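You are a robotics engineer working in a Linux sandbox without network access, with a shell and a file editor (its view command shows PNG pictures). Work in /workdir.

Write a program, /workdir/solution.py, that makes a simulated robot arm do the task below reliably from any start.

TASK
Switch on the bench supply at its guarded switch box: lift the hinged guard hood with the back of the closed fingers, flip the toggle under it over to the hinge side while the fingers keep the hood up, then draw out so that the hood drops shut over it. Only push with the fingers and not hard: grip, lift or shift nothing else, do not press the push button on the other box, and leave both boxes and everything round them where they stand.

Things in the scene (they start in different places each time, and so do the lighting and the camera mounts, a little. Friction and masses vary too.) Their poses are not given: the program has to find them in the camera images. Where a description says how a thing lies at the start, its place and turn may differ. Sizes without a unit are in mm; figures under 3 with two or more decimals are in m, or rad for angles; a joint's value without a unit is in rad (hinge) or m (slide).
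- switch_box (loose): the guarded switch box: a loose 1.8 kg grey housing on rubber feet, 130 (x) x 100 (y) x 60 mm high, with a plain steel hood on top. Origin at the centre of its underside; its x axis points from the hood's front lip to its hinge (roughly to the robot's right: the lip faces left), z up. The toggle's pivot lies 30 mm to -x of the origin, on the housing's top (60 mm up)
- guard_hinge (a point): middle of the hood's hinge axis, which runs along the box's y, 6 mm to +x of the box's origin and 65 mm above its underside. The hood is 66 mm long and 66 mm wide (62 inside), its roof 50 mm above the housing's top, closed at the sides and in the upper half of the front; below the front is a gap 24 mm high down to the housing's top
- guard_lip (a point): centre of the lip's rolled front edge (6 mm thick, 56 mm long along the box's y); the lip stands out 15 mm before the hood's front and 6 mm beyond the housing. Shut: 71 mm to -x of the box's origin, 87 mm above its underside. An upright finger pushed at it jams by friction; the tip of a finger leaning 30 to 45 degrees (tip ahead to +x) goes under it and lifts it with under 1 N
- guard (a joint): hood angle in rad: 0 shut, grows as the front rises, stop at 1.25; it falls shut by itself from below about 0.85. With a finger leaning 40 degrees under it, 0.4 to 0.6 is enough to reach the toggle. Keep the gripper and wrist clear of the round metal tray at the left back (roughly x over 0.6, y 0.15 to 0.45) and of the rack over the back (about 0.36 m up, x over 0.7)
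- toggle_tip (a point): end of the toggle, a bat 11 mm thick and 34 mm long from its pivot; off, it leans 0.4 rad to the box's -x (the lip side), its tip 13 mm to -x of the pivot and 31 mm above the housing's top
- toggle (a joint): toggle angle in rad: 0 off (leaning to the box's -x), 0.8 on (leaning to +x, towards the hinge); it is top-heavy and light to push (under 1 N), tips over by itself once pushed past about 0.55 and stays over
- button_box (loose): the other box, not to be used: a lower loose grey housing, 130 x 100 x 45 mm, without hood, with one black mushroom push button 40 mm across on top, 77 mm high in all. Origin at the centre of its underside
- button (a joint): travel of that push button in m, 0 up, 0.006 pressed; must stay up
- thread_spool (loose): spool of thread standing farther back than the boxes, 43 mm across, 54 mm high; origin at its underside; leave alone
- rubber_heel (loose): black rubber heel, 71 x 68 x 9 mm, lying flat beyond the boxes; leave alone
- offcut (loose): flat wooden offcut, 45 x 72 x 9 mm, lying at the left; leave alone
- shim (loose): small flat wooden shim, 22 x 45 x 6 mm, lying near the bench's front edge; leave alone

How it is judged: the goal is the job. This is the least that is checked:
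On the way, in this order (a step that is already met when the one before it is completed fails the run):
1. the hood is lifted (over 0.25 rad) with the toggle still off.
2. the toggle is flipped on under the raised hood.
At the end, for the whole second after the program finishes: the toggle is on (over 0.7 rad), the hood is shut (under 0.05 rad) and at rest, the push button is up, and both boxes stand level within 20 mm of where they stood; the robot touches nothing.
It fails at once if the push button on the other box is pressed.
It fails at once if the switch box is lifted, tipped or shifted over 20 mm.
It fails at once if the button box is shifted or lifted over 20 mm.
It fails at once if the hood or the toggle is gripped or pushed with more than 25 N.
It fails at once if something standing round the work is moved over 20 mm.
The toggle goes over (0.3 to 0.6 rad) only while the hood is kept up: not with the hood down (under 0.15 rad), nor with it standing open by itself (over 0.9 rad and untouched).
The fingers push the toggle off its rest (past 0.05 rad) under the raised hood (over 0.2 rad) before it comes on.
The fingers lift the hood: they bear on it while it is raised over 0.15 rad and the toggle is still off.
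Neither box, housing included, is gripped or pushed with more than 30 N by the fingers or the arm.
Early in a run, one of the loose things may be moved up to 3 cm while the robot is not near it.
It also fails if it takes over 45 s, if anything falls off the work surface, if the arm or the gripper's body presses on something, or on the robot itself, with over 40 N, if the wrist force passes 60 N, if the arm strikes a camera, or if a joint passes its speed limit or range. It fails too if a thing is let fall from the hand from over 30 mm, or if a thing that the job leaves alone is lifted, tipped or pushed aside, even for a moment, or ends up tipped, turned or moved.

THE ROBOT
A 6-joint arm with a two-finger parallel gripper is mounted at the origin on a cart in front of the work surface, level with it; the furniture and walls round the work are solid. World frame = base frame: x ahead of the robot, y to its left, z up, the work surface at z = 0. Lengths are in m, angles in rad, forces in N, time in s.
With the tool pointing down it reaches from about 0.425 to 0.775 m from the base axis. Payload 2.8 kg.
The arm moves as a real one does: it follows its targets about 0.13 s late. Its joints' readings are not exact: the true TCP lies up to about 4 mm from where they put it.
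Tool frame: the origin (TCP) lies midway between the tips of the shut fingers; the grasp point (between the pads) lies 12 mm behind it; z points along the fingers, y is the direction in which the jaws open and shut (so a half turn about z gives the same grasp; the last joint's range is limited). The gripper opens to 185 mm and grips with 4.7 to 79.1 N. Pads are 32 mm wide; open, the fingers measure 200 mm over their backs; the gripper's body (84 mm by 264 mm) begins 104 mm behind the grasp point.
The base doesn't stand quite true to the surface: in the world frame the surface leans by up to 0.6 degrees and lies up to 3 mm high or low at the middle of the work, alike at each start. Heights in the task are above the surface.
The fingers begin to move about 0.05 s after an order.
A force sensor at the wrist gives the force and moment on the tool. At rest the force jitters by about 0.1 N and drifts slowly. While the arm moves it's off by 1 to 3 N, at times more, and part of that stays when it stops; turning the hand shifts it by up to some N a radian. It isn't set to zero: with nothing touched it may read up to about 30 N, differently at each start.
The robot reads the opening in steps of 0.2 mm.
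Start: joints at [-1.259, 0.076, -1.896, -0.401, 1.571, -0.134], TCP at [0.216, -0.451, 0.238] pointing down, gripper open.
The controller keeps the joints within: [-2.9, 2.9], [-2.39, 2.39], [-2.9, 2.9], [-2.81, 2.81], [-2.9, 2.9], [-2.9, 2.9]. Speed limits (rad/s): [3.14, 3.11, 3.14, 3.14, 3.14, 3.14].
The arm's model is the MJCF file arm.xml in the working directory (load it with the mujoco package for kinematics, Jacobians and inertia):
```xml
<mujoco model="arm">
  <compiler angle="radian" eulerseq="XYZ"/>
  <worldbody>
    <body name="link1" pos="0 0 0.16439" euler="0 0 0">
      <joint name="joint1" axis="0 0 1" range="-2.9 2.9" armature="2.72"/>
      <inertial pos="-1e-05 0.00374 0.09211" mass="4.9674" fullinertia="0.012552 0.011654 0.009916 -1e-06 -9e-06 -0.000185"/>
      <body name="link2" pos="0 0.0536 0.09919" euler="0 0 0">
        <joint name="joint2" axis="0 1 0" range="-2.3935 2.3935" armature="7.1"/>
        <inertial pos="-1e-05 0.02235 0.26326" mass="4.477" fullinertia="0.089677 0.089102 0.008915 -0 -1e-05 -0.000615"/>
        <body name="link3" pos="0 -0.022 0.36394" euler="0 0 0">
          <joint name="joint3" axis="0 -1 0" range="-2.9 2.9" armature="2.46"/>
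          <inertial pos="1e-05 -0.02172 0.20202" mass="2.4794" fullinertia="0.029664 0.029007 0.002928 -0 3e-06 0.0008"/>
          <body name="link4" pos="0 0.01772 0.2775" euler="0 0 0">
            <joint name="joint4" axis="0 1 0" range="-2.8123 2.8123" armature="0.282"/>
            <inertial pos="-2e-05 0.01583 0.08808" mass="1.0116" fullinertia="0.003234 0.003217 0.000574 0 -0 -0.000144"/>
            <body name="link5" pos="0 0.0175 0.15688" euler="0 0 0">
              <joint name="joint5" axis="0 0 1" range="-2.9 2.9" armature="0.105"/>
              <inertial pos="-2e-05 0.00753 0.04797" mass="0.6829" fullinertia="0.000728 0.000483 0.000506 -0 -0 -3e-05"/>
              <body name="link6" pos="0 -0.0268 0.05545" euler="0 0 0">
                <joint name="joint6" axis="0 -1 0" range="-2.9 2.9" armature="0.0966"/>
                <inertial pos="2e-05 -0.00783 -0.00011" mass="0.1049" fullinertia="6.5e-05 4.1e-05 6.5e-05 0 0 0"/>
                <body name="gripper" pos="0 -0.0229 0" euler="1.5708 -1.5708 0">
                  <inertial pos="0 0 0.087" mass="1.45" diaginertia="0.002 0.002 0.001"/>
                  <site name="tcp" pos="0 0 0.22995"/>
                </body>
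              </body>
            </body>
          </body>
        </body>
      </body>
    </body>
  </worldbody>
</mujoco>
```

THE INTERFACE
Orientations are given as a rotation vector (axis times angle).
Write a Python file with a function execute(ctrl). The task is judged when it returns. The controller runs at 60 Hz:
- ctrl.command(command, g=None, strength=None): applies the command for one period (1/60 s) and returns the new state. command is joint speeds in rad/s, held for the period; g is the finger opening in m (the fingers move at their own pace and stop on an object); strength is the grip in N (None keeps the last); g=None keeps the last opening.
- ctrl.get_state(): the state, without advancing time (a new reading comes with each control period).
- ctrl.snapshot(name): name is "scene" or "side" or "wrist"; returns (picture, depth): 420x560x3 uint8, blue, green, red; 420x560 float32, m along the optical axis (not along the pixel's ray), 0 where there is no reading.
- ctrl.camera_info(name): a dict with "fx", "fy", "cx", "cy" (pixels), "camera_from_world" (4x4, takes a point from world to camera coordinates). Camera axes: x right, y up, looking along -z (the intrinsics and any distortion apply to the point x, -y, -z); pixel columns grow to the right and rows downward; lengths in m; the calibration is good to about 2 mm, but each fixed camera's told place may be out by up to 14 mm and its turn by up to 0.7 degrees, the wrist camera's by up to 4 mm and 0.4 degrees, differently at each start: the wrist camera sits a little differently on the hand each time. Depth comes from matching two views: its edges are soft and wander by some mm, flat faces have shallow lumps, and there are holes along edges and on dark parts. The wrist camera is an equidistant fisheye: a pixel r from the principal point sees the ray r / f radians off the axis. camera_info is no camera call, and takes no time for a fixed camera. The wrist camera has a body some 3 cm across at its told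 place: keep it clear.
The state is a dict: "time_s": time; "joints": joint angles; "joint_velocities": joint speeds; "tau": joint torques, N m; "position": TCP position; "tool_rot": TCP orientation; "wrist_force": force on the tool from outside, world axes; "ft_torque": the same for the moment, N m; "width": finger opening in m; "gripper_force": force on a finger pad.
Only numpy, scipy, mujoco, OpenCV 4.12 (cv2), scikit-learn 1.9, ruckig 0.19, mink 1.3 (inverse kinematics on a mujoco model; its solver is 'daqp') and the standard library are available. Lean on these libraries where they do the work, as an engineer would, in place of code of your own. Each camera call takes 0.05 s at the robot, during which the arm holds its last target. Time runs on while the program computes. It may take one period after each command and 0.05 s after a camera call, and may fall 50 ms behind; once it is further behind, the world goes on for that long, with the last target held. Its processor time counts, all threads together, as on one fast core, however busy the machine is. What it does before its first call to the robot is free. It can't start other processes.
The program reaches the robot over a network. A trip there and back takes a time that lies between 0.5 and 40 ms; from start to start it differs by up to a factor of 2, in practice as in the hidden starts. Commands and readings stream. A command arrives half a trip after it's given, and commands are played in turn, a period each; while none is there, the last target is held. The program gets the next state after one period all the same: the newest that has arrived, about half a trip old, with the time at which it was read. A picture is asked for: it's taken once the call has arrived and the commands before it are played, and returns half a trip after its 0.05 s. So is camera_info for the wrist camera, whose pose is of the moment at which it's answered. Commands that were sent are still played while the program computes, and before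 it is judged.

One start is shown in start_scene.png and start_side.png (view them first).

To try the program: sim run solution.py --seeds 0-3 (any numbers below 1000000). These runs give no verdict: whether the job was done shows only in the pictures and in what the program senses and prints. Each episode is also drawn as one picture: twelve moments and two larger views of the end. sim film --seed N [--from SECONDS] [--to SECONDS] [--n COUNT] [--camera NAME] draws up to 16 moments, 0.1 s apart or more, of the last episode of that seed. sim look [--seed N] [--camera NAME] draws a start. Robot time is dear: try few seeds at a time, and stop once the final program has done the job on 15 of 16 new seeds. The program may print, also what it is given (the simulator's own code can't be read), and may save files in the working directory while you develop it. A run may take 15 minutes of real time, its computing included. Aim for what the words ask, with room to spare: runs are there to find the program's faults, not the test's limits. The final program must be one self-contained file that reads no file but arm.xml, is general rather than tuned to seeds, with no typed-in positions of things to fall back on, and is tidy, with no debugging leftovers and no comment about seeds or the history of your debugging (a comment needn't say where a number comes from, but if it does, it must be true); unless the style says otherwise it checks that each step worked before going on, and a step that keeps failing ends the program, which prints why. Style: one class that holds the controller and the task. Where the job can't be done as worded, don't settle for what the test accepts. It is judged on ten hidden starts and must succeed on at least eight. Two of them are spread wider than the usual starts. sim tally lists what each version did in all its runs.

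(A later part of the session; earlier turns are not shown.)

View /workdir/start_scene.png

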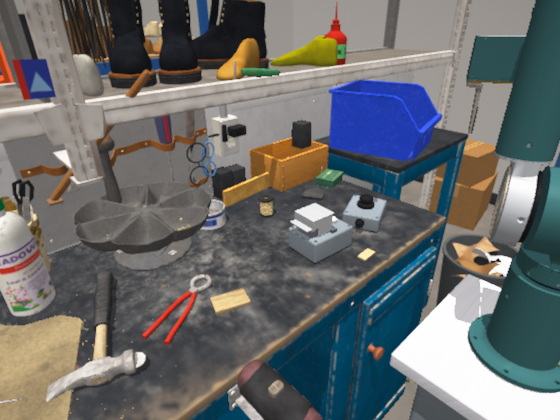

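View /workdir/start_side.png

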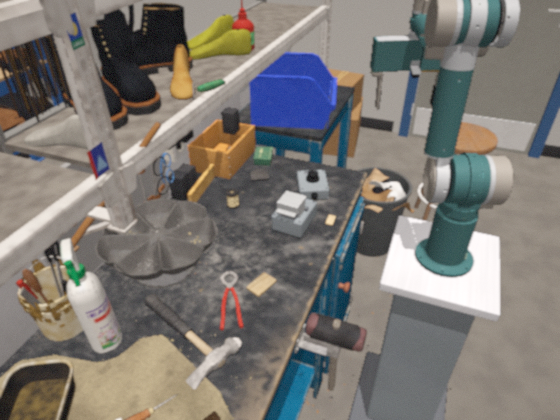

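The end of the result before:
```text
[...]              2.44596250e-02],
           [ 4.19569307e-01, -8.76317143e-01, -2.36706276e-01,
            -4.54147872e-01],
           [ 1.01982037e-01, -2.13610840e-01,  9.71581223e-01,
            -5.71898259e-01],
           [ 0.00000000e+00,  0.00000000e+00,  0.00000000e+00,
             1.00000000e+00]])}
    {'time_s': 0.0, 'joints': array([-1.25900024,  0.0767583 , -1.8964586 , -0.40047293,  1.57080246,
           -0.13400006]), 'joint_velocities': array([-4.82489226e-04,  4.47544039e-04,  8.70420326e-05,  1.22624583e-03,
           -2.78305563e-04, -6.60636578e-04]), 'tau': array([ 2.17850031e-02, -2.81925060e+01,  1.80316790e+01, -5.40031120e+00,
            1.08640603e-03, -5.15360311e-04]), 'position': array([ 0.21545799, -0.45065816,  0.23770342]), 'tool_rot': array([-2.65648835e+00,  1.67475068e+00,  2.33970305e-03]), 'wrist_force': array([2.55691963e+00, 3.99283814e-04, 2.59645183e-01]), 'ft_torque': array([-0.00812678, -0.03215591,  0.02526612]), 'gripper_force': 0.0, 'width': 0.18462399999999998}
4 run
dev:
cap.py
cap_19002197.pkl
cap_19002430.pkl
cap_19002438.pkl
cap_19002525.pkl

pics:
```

```bash
cd /workdir; cat > dev/v.py <<'E'
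import numpy as np, pickle, glob, cv2
from scipy.spatial.transform import Rotation as R
def cloud(dep,ci,fish=False):
    v,u=np.mgrid[:420,:560]
    x=(u-ci['cx'])/ci['fx']; y=(v-ci['cy'])/ci['fy']
    if fish:
        r=np.hypot(x,y); s=np.tan(r)/np.maximum(r,1e-9); x=x*s;y=y*s
    P=np.stack([x*dep,-y*dep,-dep],-1)
    T=np.linalg.inv(ci['camera_from_world'])
    return P@T[:3,:3].T+T[:3,3]
if __name__=='__main__':
  rows=[]
  for f in sorted(glob.glob('dev/cap_*.pkl')):
    d=pickle.load(open(f,'rb')); row=[]
    for n in ('scene','side'):
        (im,dep),ci=d[n]; P=cloud(dep,ci)[dep>0]; C=im[dep>0]
        m=(P[:,0]>.2)&(P[:,0]<1.)&(abs(P[:,1])<.6)&(P[:,2]<.3)&(P[:,2]>-.05)
        P=P[m];C=C[m]; o=np.argsort(P[:,2]);P=P[o];C=C[o]
        H=np.zeros((320,480,3),np.uint8)
        col=cv2.applyColorMap(np.clip((P[:,2]+.02)/.17*255,0,255).astype(np.uint8)[:,None],cv2.COLORMAP_TURBO)[:,0]
        H[((1-P[:,0])*400).astype(int),((.6-P[:,1])*400).astype(int)]=col
        row.append(H)
    row.append(cv2.resize(d['scene'][0][0][150:310,210:450],None,fx=2,fy=2,interpolation=cv2.INTER_CUBIC))
    rows.append(np.hstack(row))
    s=d['state'];T=np.eye(4);T[:3,:3]=R.from_rotvec(s['tool_rot']).as_matrix();T[:3,3]=s['position']
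    print(np.round(np.linalg.inv(T)@np.linalg.inv(d['wrist'][1]['camera_from_world']),4))
  print(T)
  cv2.imwrite('dev/a.png',np.vstack(rows)); cv2.imwrite('dev/b.png',d['wrist'][0][0])
E
python3 dev/v.py
```

View /workdir/dev/a.png

View /workdir/dev/b.png

```text
[[ 7.000e-04  9.720e-01  2.348e-01  7.670e-02]
 [ 1.000e+00 -7.000e-04 -2.000e-04 -2.470e-02]
 [-0.000e+00  2.348e-01 -9.720e-01 -2.106e-01]
 [ 0.000e+00  0.000e+00  0.000e+00  1.000e+00]]
[[ 7.000e-04  9.720e-01  2.348e-01  7.670e-02]
 [ 1.000e+00 -7.000e-04 -2.000e-04 -2.470e-02]
 [-0.000e+00  2.348e-01 -9.720e-01 -2.106e-01]
 [ 0.000e+00  0.000e+00  0.000e+00  1.000e+00]]
[[ 7.000e-04  9.720e-01  2.348e-01  7.670e-02]
 [ 1.000e+00 -7.000e-04 -2.000e-04 -2.470e-02]
 [-0.000e+00  2.348e-01 -9.720e-01 -2.106e-01]
 [ 0.000e+00  0.000e+00  0.000e+00  1.000e+00]]
[[ 7.000e-04  9.720e-01  2.348e-01  7.670e-02]
 [ 1.000e+00 -7.000e-04 -2.000e-04 -2.470e-02]
 [-0.000e+00  2.348e-01 -9.720e-01 -2.106e-01]
 [ 0.000e+00  0.000e+00  0.000e+00  1.000e+00]]
[[ 4.31175269e-01 -9.02267994e-01 -5.94946053e-04  2.15457831e-01]
 [-9.02266129e-01 -4.31175600e-01  1.85339443e-03 -4.50658685e-01]
 [-1.92878470e-03 -2.62338170e-04 -9.99998105e-01  2.37703971e-01]
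 [ 0.00000000e+00  0.00000000e+00  0.00000000e+00  1.00000000e+00]]
```

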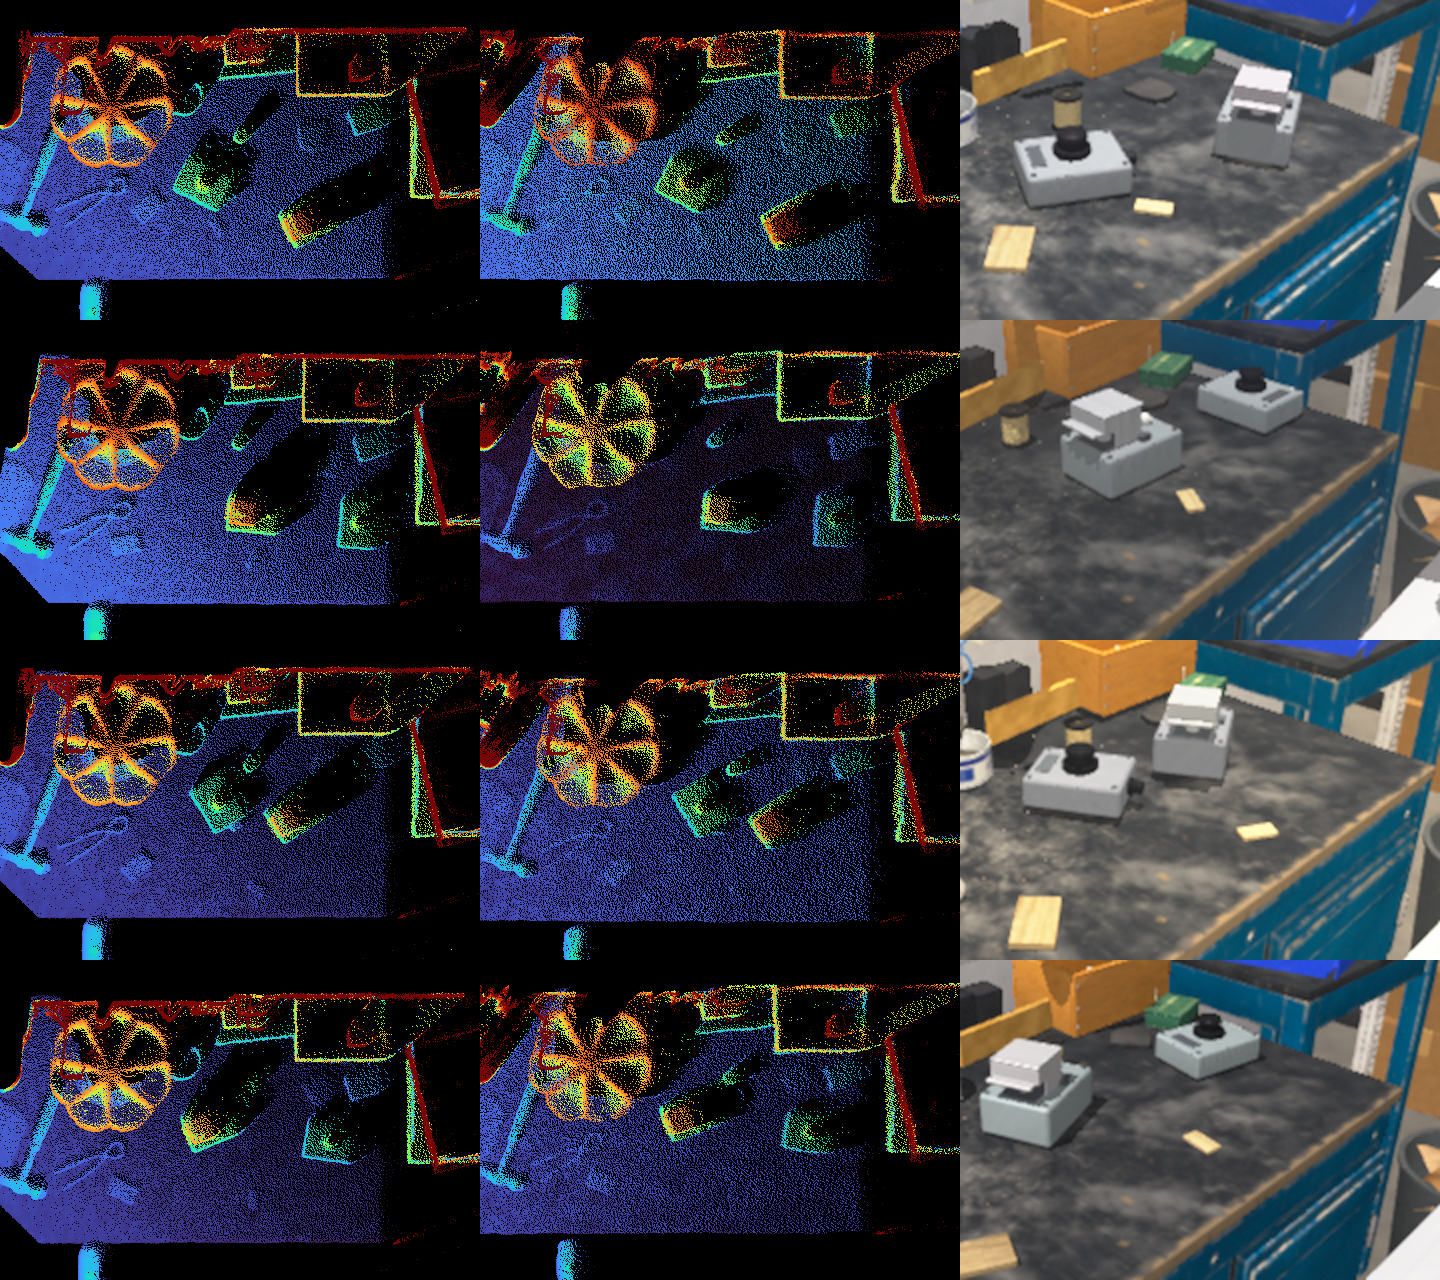

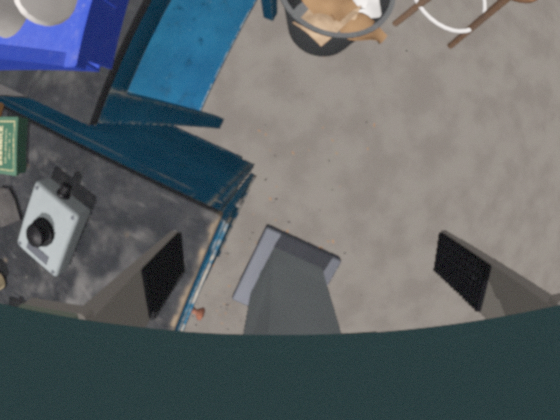

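```bash
cd /workdir; cat > dev/base.py <<'E'
import numpy as np, pickle, time, mujoco, mink, ruckig, cv2
from scipy.spatial.transform import Rotation as R
from scipy.optimize import least_squares
from sklearn.cluster import DBSCAN
DT=1/60
def cloud(dep,ci,fish=False):
    v,u=np.mgrid[:420,:560]
    x=(u-ci['cx'])/ci['fx']; y=(v-ci['cy'])/ci['fy']
    if fish:
        r=np.hypot(x,y); s=np.tan(r)/np.maximum(r,1e-9); x=x*s;y=y*s
    P=np.stack([x*dep,-y*dep,-dep],-1)
    T=np.linalg.inv(ci['camera_from_world'])
    return P@T[:3,:3].T+T[:3,3]
PARTS=np.array([[[-65,-50,0],[65,50,60]],[[-60,-33,60],[6,33,110]],[[-74,-28,84],[-60,28,90]]])/1e3
def sdf(p):
    d=np.abs(p[:,None]-PARTS.mean(1))-(PARTS[:,1]-PARTS[:,0])/2
    return (np.linalg.norm(np.maximum(d,0),axis=2)+np.minimum(d.max(2),0)).min(1)
def rz(a): return R.from_rotvec([0,0,a]).as_matrix()
def loc(P,x): return (P-x[:3])@rz(x[3])
def coarse(dep,ci):
    P=cloud(dep,ci)[dep>0]
    P=P[(P[:,0]>.35)&(P[:,0]<.8)&(abs(P[:,1])<.4)]
    B=P[abs(P[:,2])<.035][::5]
    c=least_squares(lambda c:B[:,:2]@c[:2]+c[2]-B[:,2],np.zeros(3),loss='cauchy',f_scale=.002).x
    P[:,2]-=P[:,:2]@c[:2]+c[2]
    H=P[(P[:,2]>.095)&(P[:,2]<.16)]
    L=DBSCAN(.012,min_samples=5).fit_predict(H);out=[]
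    for l in range(L.max()+1):
        C=H[L==l]
        if len(C)<40 or np.ptp(C[:,:2],axis=0).max()>.13: continue
        m=C.mean(0);Q=P[(np.linalg.norm(P[:,:2]-m[:2],axis=1)<.11)&(P[:,2]>.015)&(P[:,2]<.15)][::3]
        for a in -np.pi/2+np.array([-.6,0,.6]):
            x0=np.r_[m[:2]+.03*np.array([np.cos(a),np.sin(a)]),0,a]
            r=least_squares(lambda x:sdf(loc(Q,x)),x0,loss='cauchy',f_scale=.003,x_scale=[1,1,1,15],max_nfev=25)
            out.append(((abs(r.fun)<.004).sum(),len(Q),r.x))
    return max(out,key=lambda o:o[0])
class Arm:
    def __init__(s,ctrl):
        s.m=mujoco.MjModel.from_xml_path('/workdir/arm.xml');s.cfg=mink.Configuration(s.m)
        s.task=mink.FrameTask('tcp','site',1.,.3,lm_damping=1e-3);s.ctrl=ctrl
        if ctrl: s.q=ctrl.get_state()['joints'].copy()
    def ik(s,p,Rm,q):
        s.cfg.update(q);s.task.set_target(mink.SE3.from_rotation_and_translation(mink.SO3.from_matrix(Rm),p))
        for i in range(100):
            v=mink.solve_ik(s.cfg,[s.task],1.,'daqp',damping=1e-5)
            s.cfg.integrate_inplace(v/max(1,abs(v).max()/.3),1.)
            if abs(v).max()<1e-5:break
        return s.cfg.q.copy()
    def go(s,q,g=None):
        i=ruckig.InputParameter(6);i.current_position=s.q;i.target_position=q
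        i.max_velocity=[1.2]*6;i.max_acceleration=[2.5]*6;i.max_jerk=[15]*6
        t=ruckig.Trajectory(6);ruckig.Ruckig(6).calculate(i,t)
        for k in np.arange(DT,t.duration+DT,DT):
            n=np.array(t.at_time(min(k,t.duration))[0]);s.ctrl.command((n-s.q)/DT,g);s.q=n
        for k in range(30): s.ctrl.command(np.zeros(6),g)
def toolR(yaw,lean):
    z=np.array([np.sin(lean),0,-np.cos(lean)]);y=np.array([np.cos(lean),0,np.sin(lean)])
    return rz(yaw)@np.c_[np.cross(y,z),y,z]
E
cat > dev/t.py <<'E'
import sys,glob;sys.path.insert(0,'dev')
from base import *
np.set_printoptions(precision=3,suppress=True)
a=Arm(None)
for f in sorted(glob.glob('dev/cap_*.pkl')):
    d=pickle.load(open(f,'rb'))
    for n in ('scene','side'):
        t=time.time();r=coarse(d[n][0][1],d[n][1]);print(r,np.degrees(r[2][3])+90,time.time()-t)
    x=r[2]
    for p in ([-.13,0,.2],[-.03,0,.08]):
        q=a.ik(x[:3]+rz(x[3])@p,toolR(x[3],.6),d['state']['joints']);print(q,a.cfg.data.xpos[3:].round(2).tolist())
E
python3 dev/t.py
```

```text
(np.int64(468), 495, array([ 0.453, -0.175,  0.   , -1.101])) 26.92038780646883 0.1693553924560547
(np.int64(300), 341, array([ 0.446, -0.183,  0.   , -1.111])) 26.37257343911343 0.12691521644592285
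[ 0.026  0.02  -2.718 -1.447  1.033 -0.512] [[0.01, 0.03, 0.63], [0.11, 0.05, 0.37], [0.27, 0.07, 0.42], [0.33, 0.06, 0.41], [0.33, 0.05, 0.39]]
[-0.225  0.981 -2.691 -2.51   1.118 -0.78 ] [[0.3, -0.04, 0.47], [0.17, 0.01, 0.23], [0.31, -0.0, 0.29], [0.37, -0.03, 0.29], [0.38, -0.04, 0.27]]
(np.int64(658), 701, array([ 0.519, -0.036, -0.   , -1.679])) -6.211530296342588 0.14408302307128906
(np.int64(377), 423, array([ 0.523, -0.025, -0.001, -1.663])) -5.307594258192168 0.10225319862365723
[ 0.334  0.412 -1.564 -0.129  1.031  0.503] [[0.13, 0.08, 0.6], [0.36, 0.18, 0.49], [0.5, 0.24, 0.45], [0.55, 0.25, 0.41], [0.55, 0.23, 0.39]]
[ 0.172  0.551 -1.973 -0.776  0.994  0.318] [[0.18, 0.06, 0.57], [0.34, 0.11, 0.35], [0.49, 0.15, 0.32], [0.54, 0.15, 0.29], [0.54, 0.13, 0.27]]
(np.int64(415), 461, array([ 0.566, -0.14 , -0.001, -1.   ])) 32.676097400641204 0.08298158645629883
(np.int64(269), 339, array([ 0.55 , -0.152,  0.001, -0.975])) 34.11812697216165 0.11781048774719238
[ 0.051  0.241 -2.51  -1.521  1.067 -0.633] [[0.09, 0.04, 0.62], [0.19, 0.06, 0.36], [0.34, 0.08, 0.41], [0.4, 0.07, 0.41], [0.4, 0.06, 0.39]]
[-0.142  0.87  -2.385 -2.115  1.14  -0.833] [[0.28, -0.01, 0.5], [0.25, 0.01, 0.22], [0.39, 0.01, 0.29], [0.45, -0.01, 0.29], [0.46, -0.02, 0.27]]
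(np.int64(621), 670, array([ 0.59 ,  0.072, -0.001, -1.195])) 21.52858567912358 0.15847182273864746
(np.int64(350), 390, array([ 0.614,  0.074, -0.001, -1.148])) 24.20384799178352 0.06189417839050293
[ 0.485  0.433 -1.729 -0.549  0.972  0.075] [[0.12, 0.1, 0.59], [0.32, 0.22, 0.44], [0.45, 0.31, 0.43], [0.5, 0.32, 0.41], [0.51, 0.31, 0.39]]
[ 0.315  0.719 -1.916 -1.138  0.975 -0.13 ] [[0.22, 0.1, 0.54], [0.34, 0.16, 0.29], [0.48, 0.23, 0.31], [0.54, 0.23, 0.29], [0.55, 0.22, 0.27]]
```

```bash
cd /workdir; cat > dev/cap2.py <<'E'
import sys;sys.path.insert(0,'/workdir/dev')
from base import *
def execute(ctrl):
    a=Arm(ctrl);log=[]
    def snap(n): log.append((n,ctrl.snapshot(n),ctrl.camera_info(n),ctrl.get_state()))
    snap('scene');x=coarse(log[0][1][1],log[0][2])[2];print(x)
    for p,g in (([-.11,0,.20],.185),([-.11,0,.14],.185),([-.11,0,.14],0),([-.105,0,.115],0)):
        q=a.ik(x[:3]+rz(x[3])@p,toolR(x[3],.56),a.q);a.go(q,g)
        for k in range(90):
            if abs(ctrl.command(np.zeros(6),g)['width']-g)<.002:break
        snap('wrist');s=ctrl.get_state();print(s['time_s'],s['joints']-q,s['width'],s['wrist_force'])
    snap('scene');snap('side')
    pickle.dump((x,log),open('/workdir/dev/c2_%d.pkl'%(x[0]*1000),'wb'))
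E
cat dev/base.py > dev/run2.py; tail -n +3 dev/cap2.py >> dev/run2.py; sim run dev/run2.py --seeds 2-3; ls dev pics
```

```text
seed 2: ran (7.97 s, 0.23 s of it while the program computed)
  peaks (forces smoothed over 0.04 s; joint_speed as a share of its limit): {'wrist_N': 2.12, 'joint_speed': 0.38}
  printed:
    [ 0.58996147  0.07243034 -0.00123639 -1.19505162]
    2.925 [-1.06159856e-03 -8.32759035e-04  7.34654083e-04 -4.27641482e-04
      1.88717869e-05 -4.60323977e-05] 0.18462399999999998 [-0.46990143 -1.37685105 -8.06554546]
    4.2667 [ 2.70273307e-05 -1.29744962e-04  1.12438979e-03 -5.92302886e-04
      1.97931221e-05 -4.41537013e-06] 0.18462399999999998 [-0.11999387 -1.5993843  -7.67329379]
    5.4167 [ 2.37870092e-05 -1.30676778e-04  8.57210524e-04 -5.96290728e-04
      1.74758248e-05 -5.96497022e-06] 0.000704 [-0.25648046 -1.54820729 -7.60011574]
    6.5667 [ 1.61458999e-05 -3.63896287e-04  7.76228332e-04 -6.24623044e-04
     -1.24292874e-04  6.73510636e-05] 0.000528 [-0.29623643 -1.55033537 -7.90375611]
seed 3: ran (8.06 s, 0.12 s of it while the program computed)
  peaks (forces smoothed over 0.04 s; joint_speed as a share of its limit): {'wrist_N': 2.01, 'joint_speed': 0.38}
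  printed:
    [ 4.52715789e-01 -1.74690079e-01  1.69717304e-04 -1.10094692e+00]
    2.425 [-5.62453651e-04 -6.57957669e-04  1.10864009e-03 -4.33291178e-04
      7.49404898e-05  3.55456430e-05] 0.18462399999999998 [ 2.33008969 -0.17899311  0.03597193]
    4.1167 [ 1.31902776e-04 -9.49910729e-04  1.15757015e-03 -5.73186098e-04
      7.25573512e-05  1.23730286e-05] 0.18462399999999998 [ 2.17468765 -0.08791124  0.00904273]
    5.2667 [ 1.29610425e-04 -5.58067122e-04  3.73966227e-04 -5.74186441e-04
     -3.15076070e-04  1.40301924e-05] 0.000704 [ 2.14993823 -0.1140261   0.02295369]
    6.65 [ 3.16137968e-05 -9.54607654e-04  8.67075396e-04 -5.54815603e-04
     -2.26389649e-04 -1.01802483e-05] 0.000528 [ 2.25509044 -0.01360249  0.14391974]
seed 2 drawn, picture: /workdir/pics/film_6_2.png
seed 3 drawn, picture: /workdir/pics/film_6_3.png
2 run
dev:
a.png
b.png
base.py
c2_452.pkl
c2_589.pkl
cap.py
cap2.py
cap_19002197.pkl
cap_19002430.pkl
cap_19002438.pkl
cap_19002525.pkl
run2.py
t.py
v.py

pics:
film_6_2.png
film_6_3.png
```

```bash
cd /workdir; cat > dev/t2.py <<'E'
import sys,glob;sys.path.insert(0,'dev')
from base import *
rows=[]
for f in sorted(glob.glob('dev/c2_*.pkl')):
    x,log=pickle.load(open(f,'rb'))
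    rows.append(np.hstack([log[i][1][0] for i in (1,2,4)]))
    rows.append(np.hstack([cv2.applyColorMap(np.clip((log[i][1][1]-.1)/.35*255,0,255).astype(np.uint8),cv2.COLORMAP_TURBO) for i in (2,4)]+[log[5][1][0]]))
cv2.imwrite('dev/a.png',np.vstack(rows))
E
python3 dev/t2.py; python3 -c "import matplotlib"
```

View /workdir/dev/a.png

View /workdir/pics/film_6_3.png

```text
Traceback (most recent call last):
  File "<string>", line 1, in <module>
    import matplotlib
ModuleNotFoundError: No module named 'matplotlib'
```

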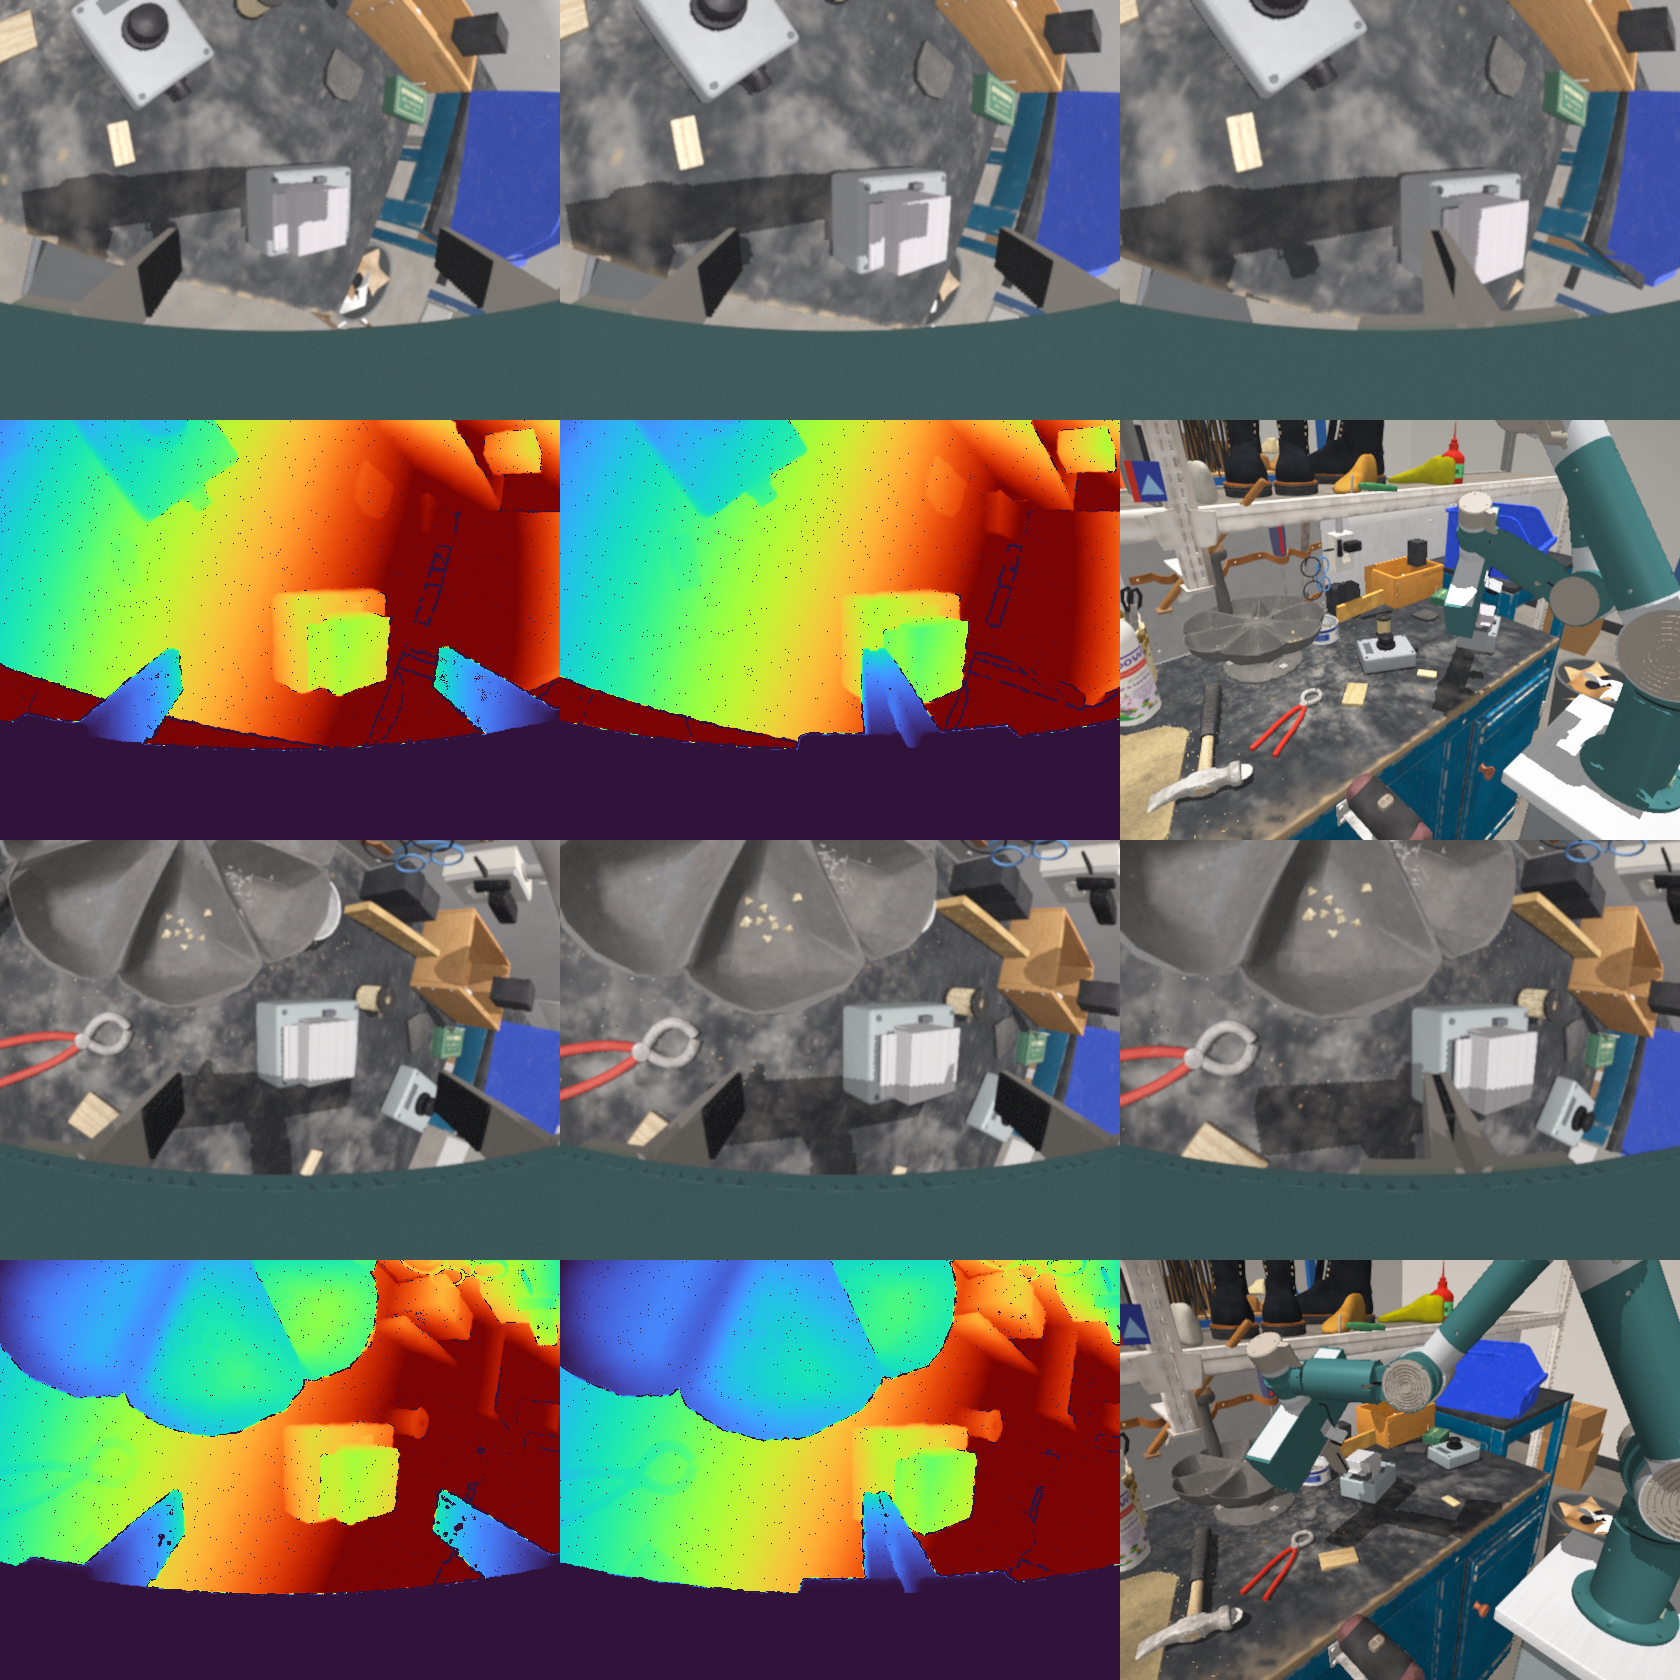

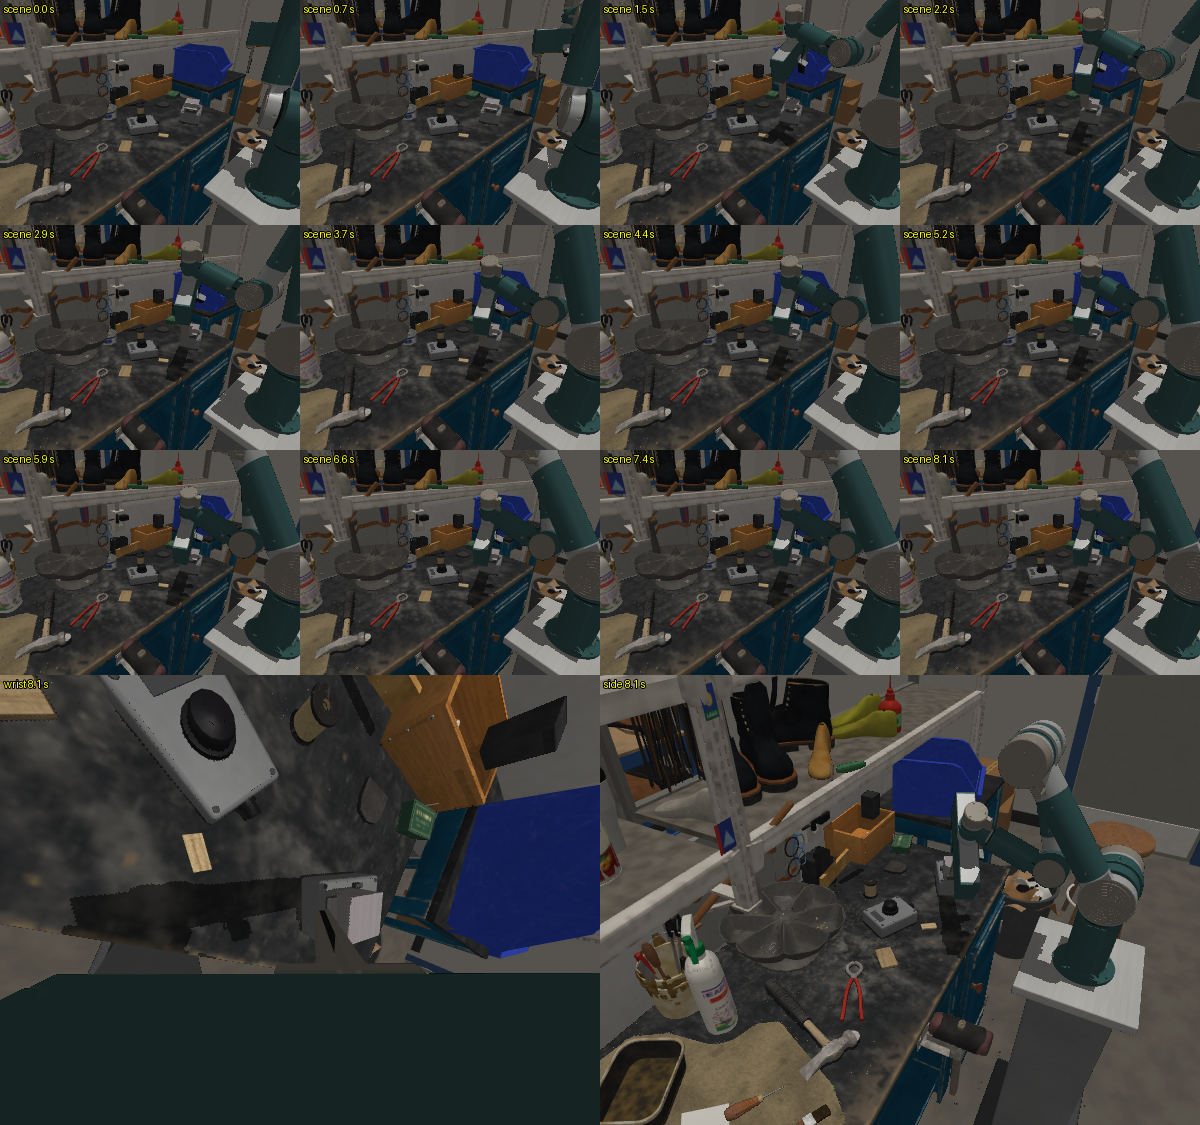

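```bash
cd /workdir; cat > dev/t3.py <<'E'
import sys,glob;sys.path.insert(0,'dev')
from base import *
np.set_printoptions(precision=4,suppress=True)
def plot(A,C,x0,y0,s=4,n=560):
    H=np.full((n,n,3),255,np.uint8)
    for k in range(-300,300,10):
        c=(120,120,255) if k==0 else (225,225,225)
        cv2.line(H,(int((k-x0)*s),0),(int((k-x0)*s),n),c);cv2.line(H,(0,n-int((k-y0)*s)),(n,n-int((k-y0)*s)),c)
    u=((A[:,0]*1e3-x0)*s).astype(int);v=n-((A[:,1]*1e3-y0)*s).astype(int);m=(u>=0)&(u<n-1)&(v>=0)&(v<n-1)
    for a in (0,1):
      for b in (0,1):H[v[m]+a,u[m]+b]=C[m]*.7
    return H
if __name__=='__main__':
  rows=[]
  for f in sorted(glob.glob('dev/c2_*.pkl')):
    x,log=pickle.load(open(f,'rb'));print(x)
    for i in (1,2,3,4):
        n,(im,dep),ci,s=log[i];P=cloud(dep,ci,True)[dep>0];C=im[dep>0]
        T=(P-s['position'])@R.from_rotvec(s['tool_rot']).as_matrix()
        L=loc(P,x);m=(abs(L[:,0])<.095)&(abs(L[:,1])<.075)&(L[:,2]>.012)&(L[:,2]<.125)&~((T[:,2]<.006)&(abs(T[:,0])<.025)&(abs(abs(T[:,1])-s['width']/2)<.03))
        r=least_squares(lambda x:sdf(loc(P[m],x)),x,loss='cauchy',f_scale=.0015,x_scale=[1,1,1,15]);print(r.x,m.sum(),np.median(abs(r.fun)))
        if i==2: L=loc(P,r.x);k=abs(L[:,1])<.025;a=plot(L[k][:,[0,2]],C[k],-90,-10); k=L[:,2]>.02;b=plot(L[k][:,[1,2]],C[k],-70,-10);Lo=T;Co=C
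    k=abs(T[:,0])<.025
    k2=(abs(T[:,1])<.03)
    rows.append(np.hstack([a,b,plot(T[k][:,[1,2]],C[k],-70,-130)]))
    k=(abs(Lo[:,0])<.025);k2=abs(Lo[:,1])>.08
    rows.append(np.hstack([plot(Lo[k][:,[1,2]],Co[k],-150,-130),plot(Lo[k][:,[1,2]],Co[k],10,-130),plot(Lo[k2][:,[0,2]],Co[k2],-70,-130)]))
  cv2.imwrite('dev/a.png',np.vstack(rows))
E
python3 dev/t3.py; for s in $(seq 4 27); do sim look --seed $s --camera side; done; ls pics
```

View /workdir/dev/a.png

```text
[ 0.4527 -0.1747  0.0002 -1.1009]
[ 0.4421 -0.1805  0.0019 -1.0907] 8451 0.000670170067119634
[ 0.4429 -0.1803  0.0023 -1.0968] 11101 0.0006135757008597365
[ 0.4428 -0.18    0.0025 -1.1001] 9402 0.0005649252995482516
[ 0.4431 -0.18    0.0027 -1.0987] 10563 0.0005622013351056568
[ 0.59    0.0724 -0.0012 -1.1951]
[ 0.5912  0.0574  0.0002 -1.1913] 8241 0.0006424977846833033
[ 0.5912  0.0578  0.0004 -1.1887] 10616 0.0006478727577367387
[ 0.5913  0.0579  0.0006 -1.1863] 9561 0.0006038603651761856
[ 0.5915  0.058   0.0006 -1.1784] 10780 0.0006249827201734934
picture: /workdir/pics/look_1.png
picture: /workdir/pics/look_2.png
picture: /workdir/pics/look_3.png
picture: /workdir/pics/look_4.png
picture: /workdir/pics/look_5.png
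picture: /workdir/pics/look_6.png
picture: /workdir/pics/look_7.png
picture: /workdir/pics/look_8.png
picture: /workdir/pics/look_9.png
picture: /workdir/pics/look_10.png
picture: /workdir/pics/look_11.png
picture: /workdir/pics/look_12.png
picture: /workdir/pics/look_13.png
picture: /workdir/pics/look_14.png
picture: /workdir/pics/look_15.png
picture: /workdir/pics/look_16.png
picture: /workdir/pics/look_17.png
picture: /workdir/pics/look_18.png
picture: /workdir/pics/look_19.png
picture: /workdir/pics/look_20.png
picture: /workdir/pics/look_21.png
picture: /workdir/pics/look_22.png
picture: /workdir/pics/look_23.png
picture: /workdir/pics/look_24.png
film_6_2.png
film_6_3.png
look_1.png
look_10.png
look_11.png
look_12.png
look_13.png
look_14.png
look_15.png
look_16.png
look_17.png
look_18.png
look_19.png
look_2.png
look_20.png
look_21.png
look_22.png
look_23.png
look_24.png
look_3.png
look_4.png
look_5.png
look_6.png
look_7.png
look_8.png
look_9.png
```

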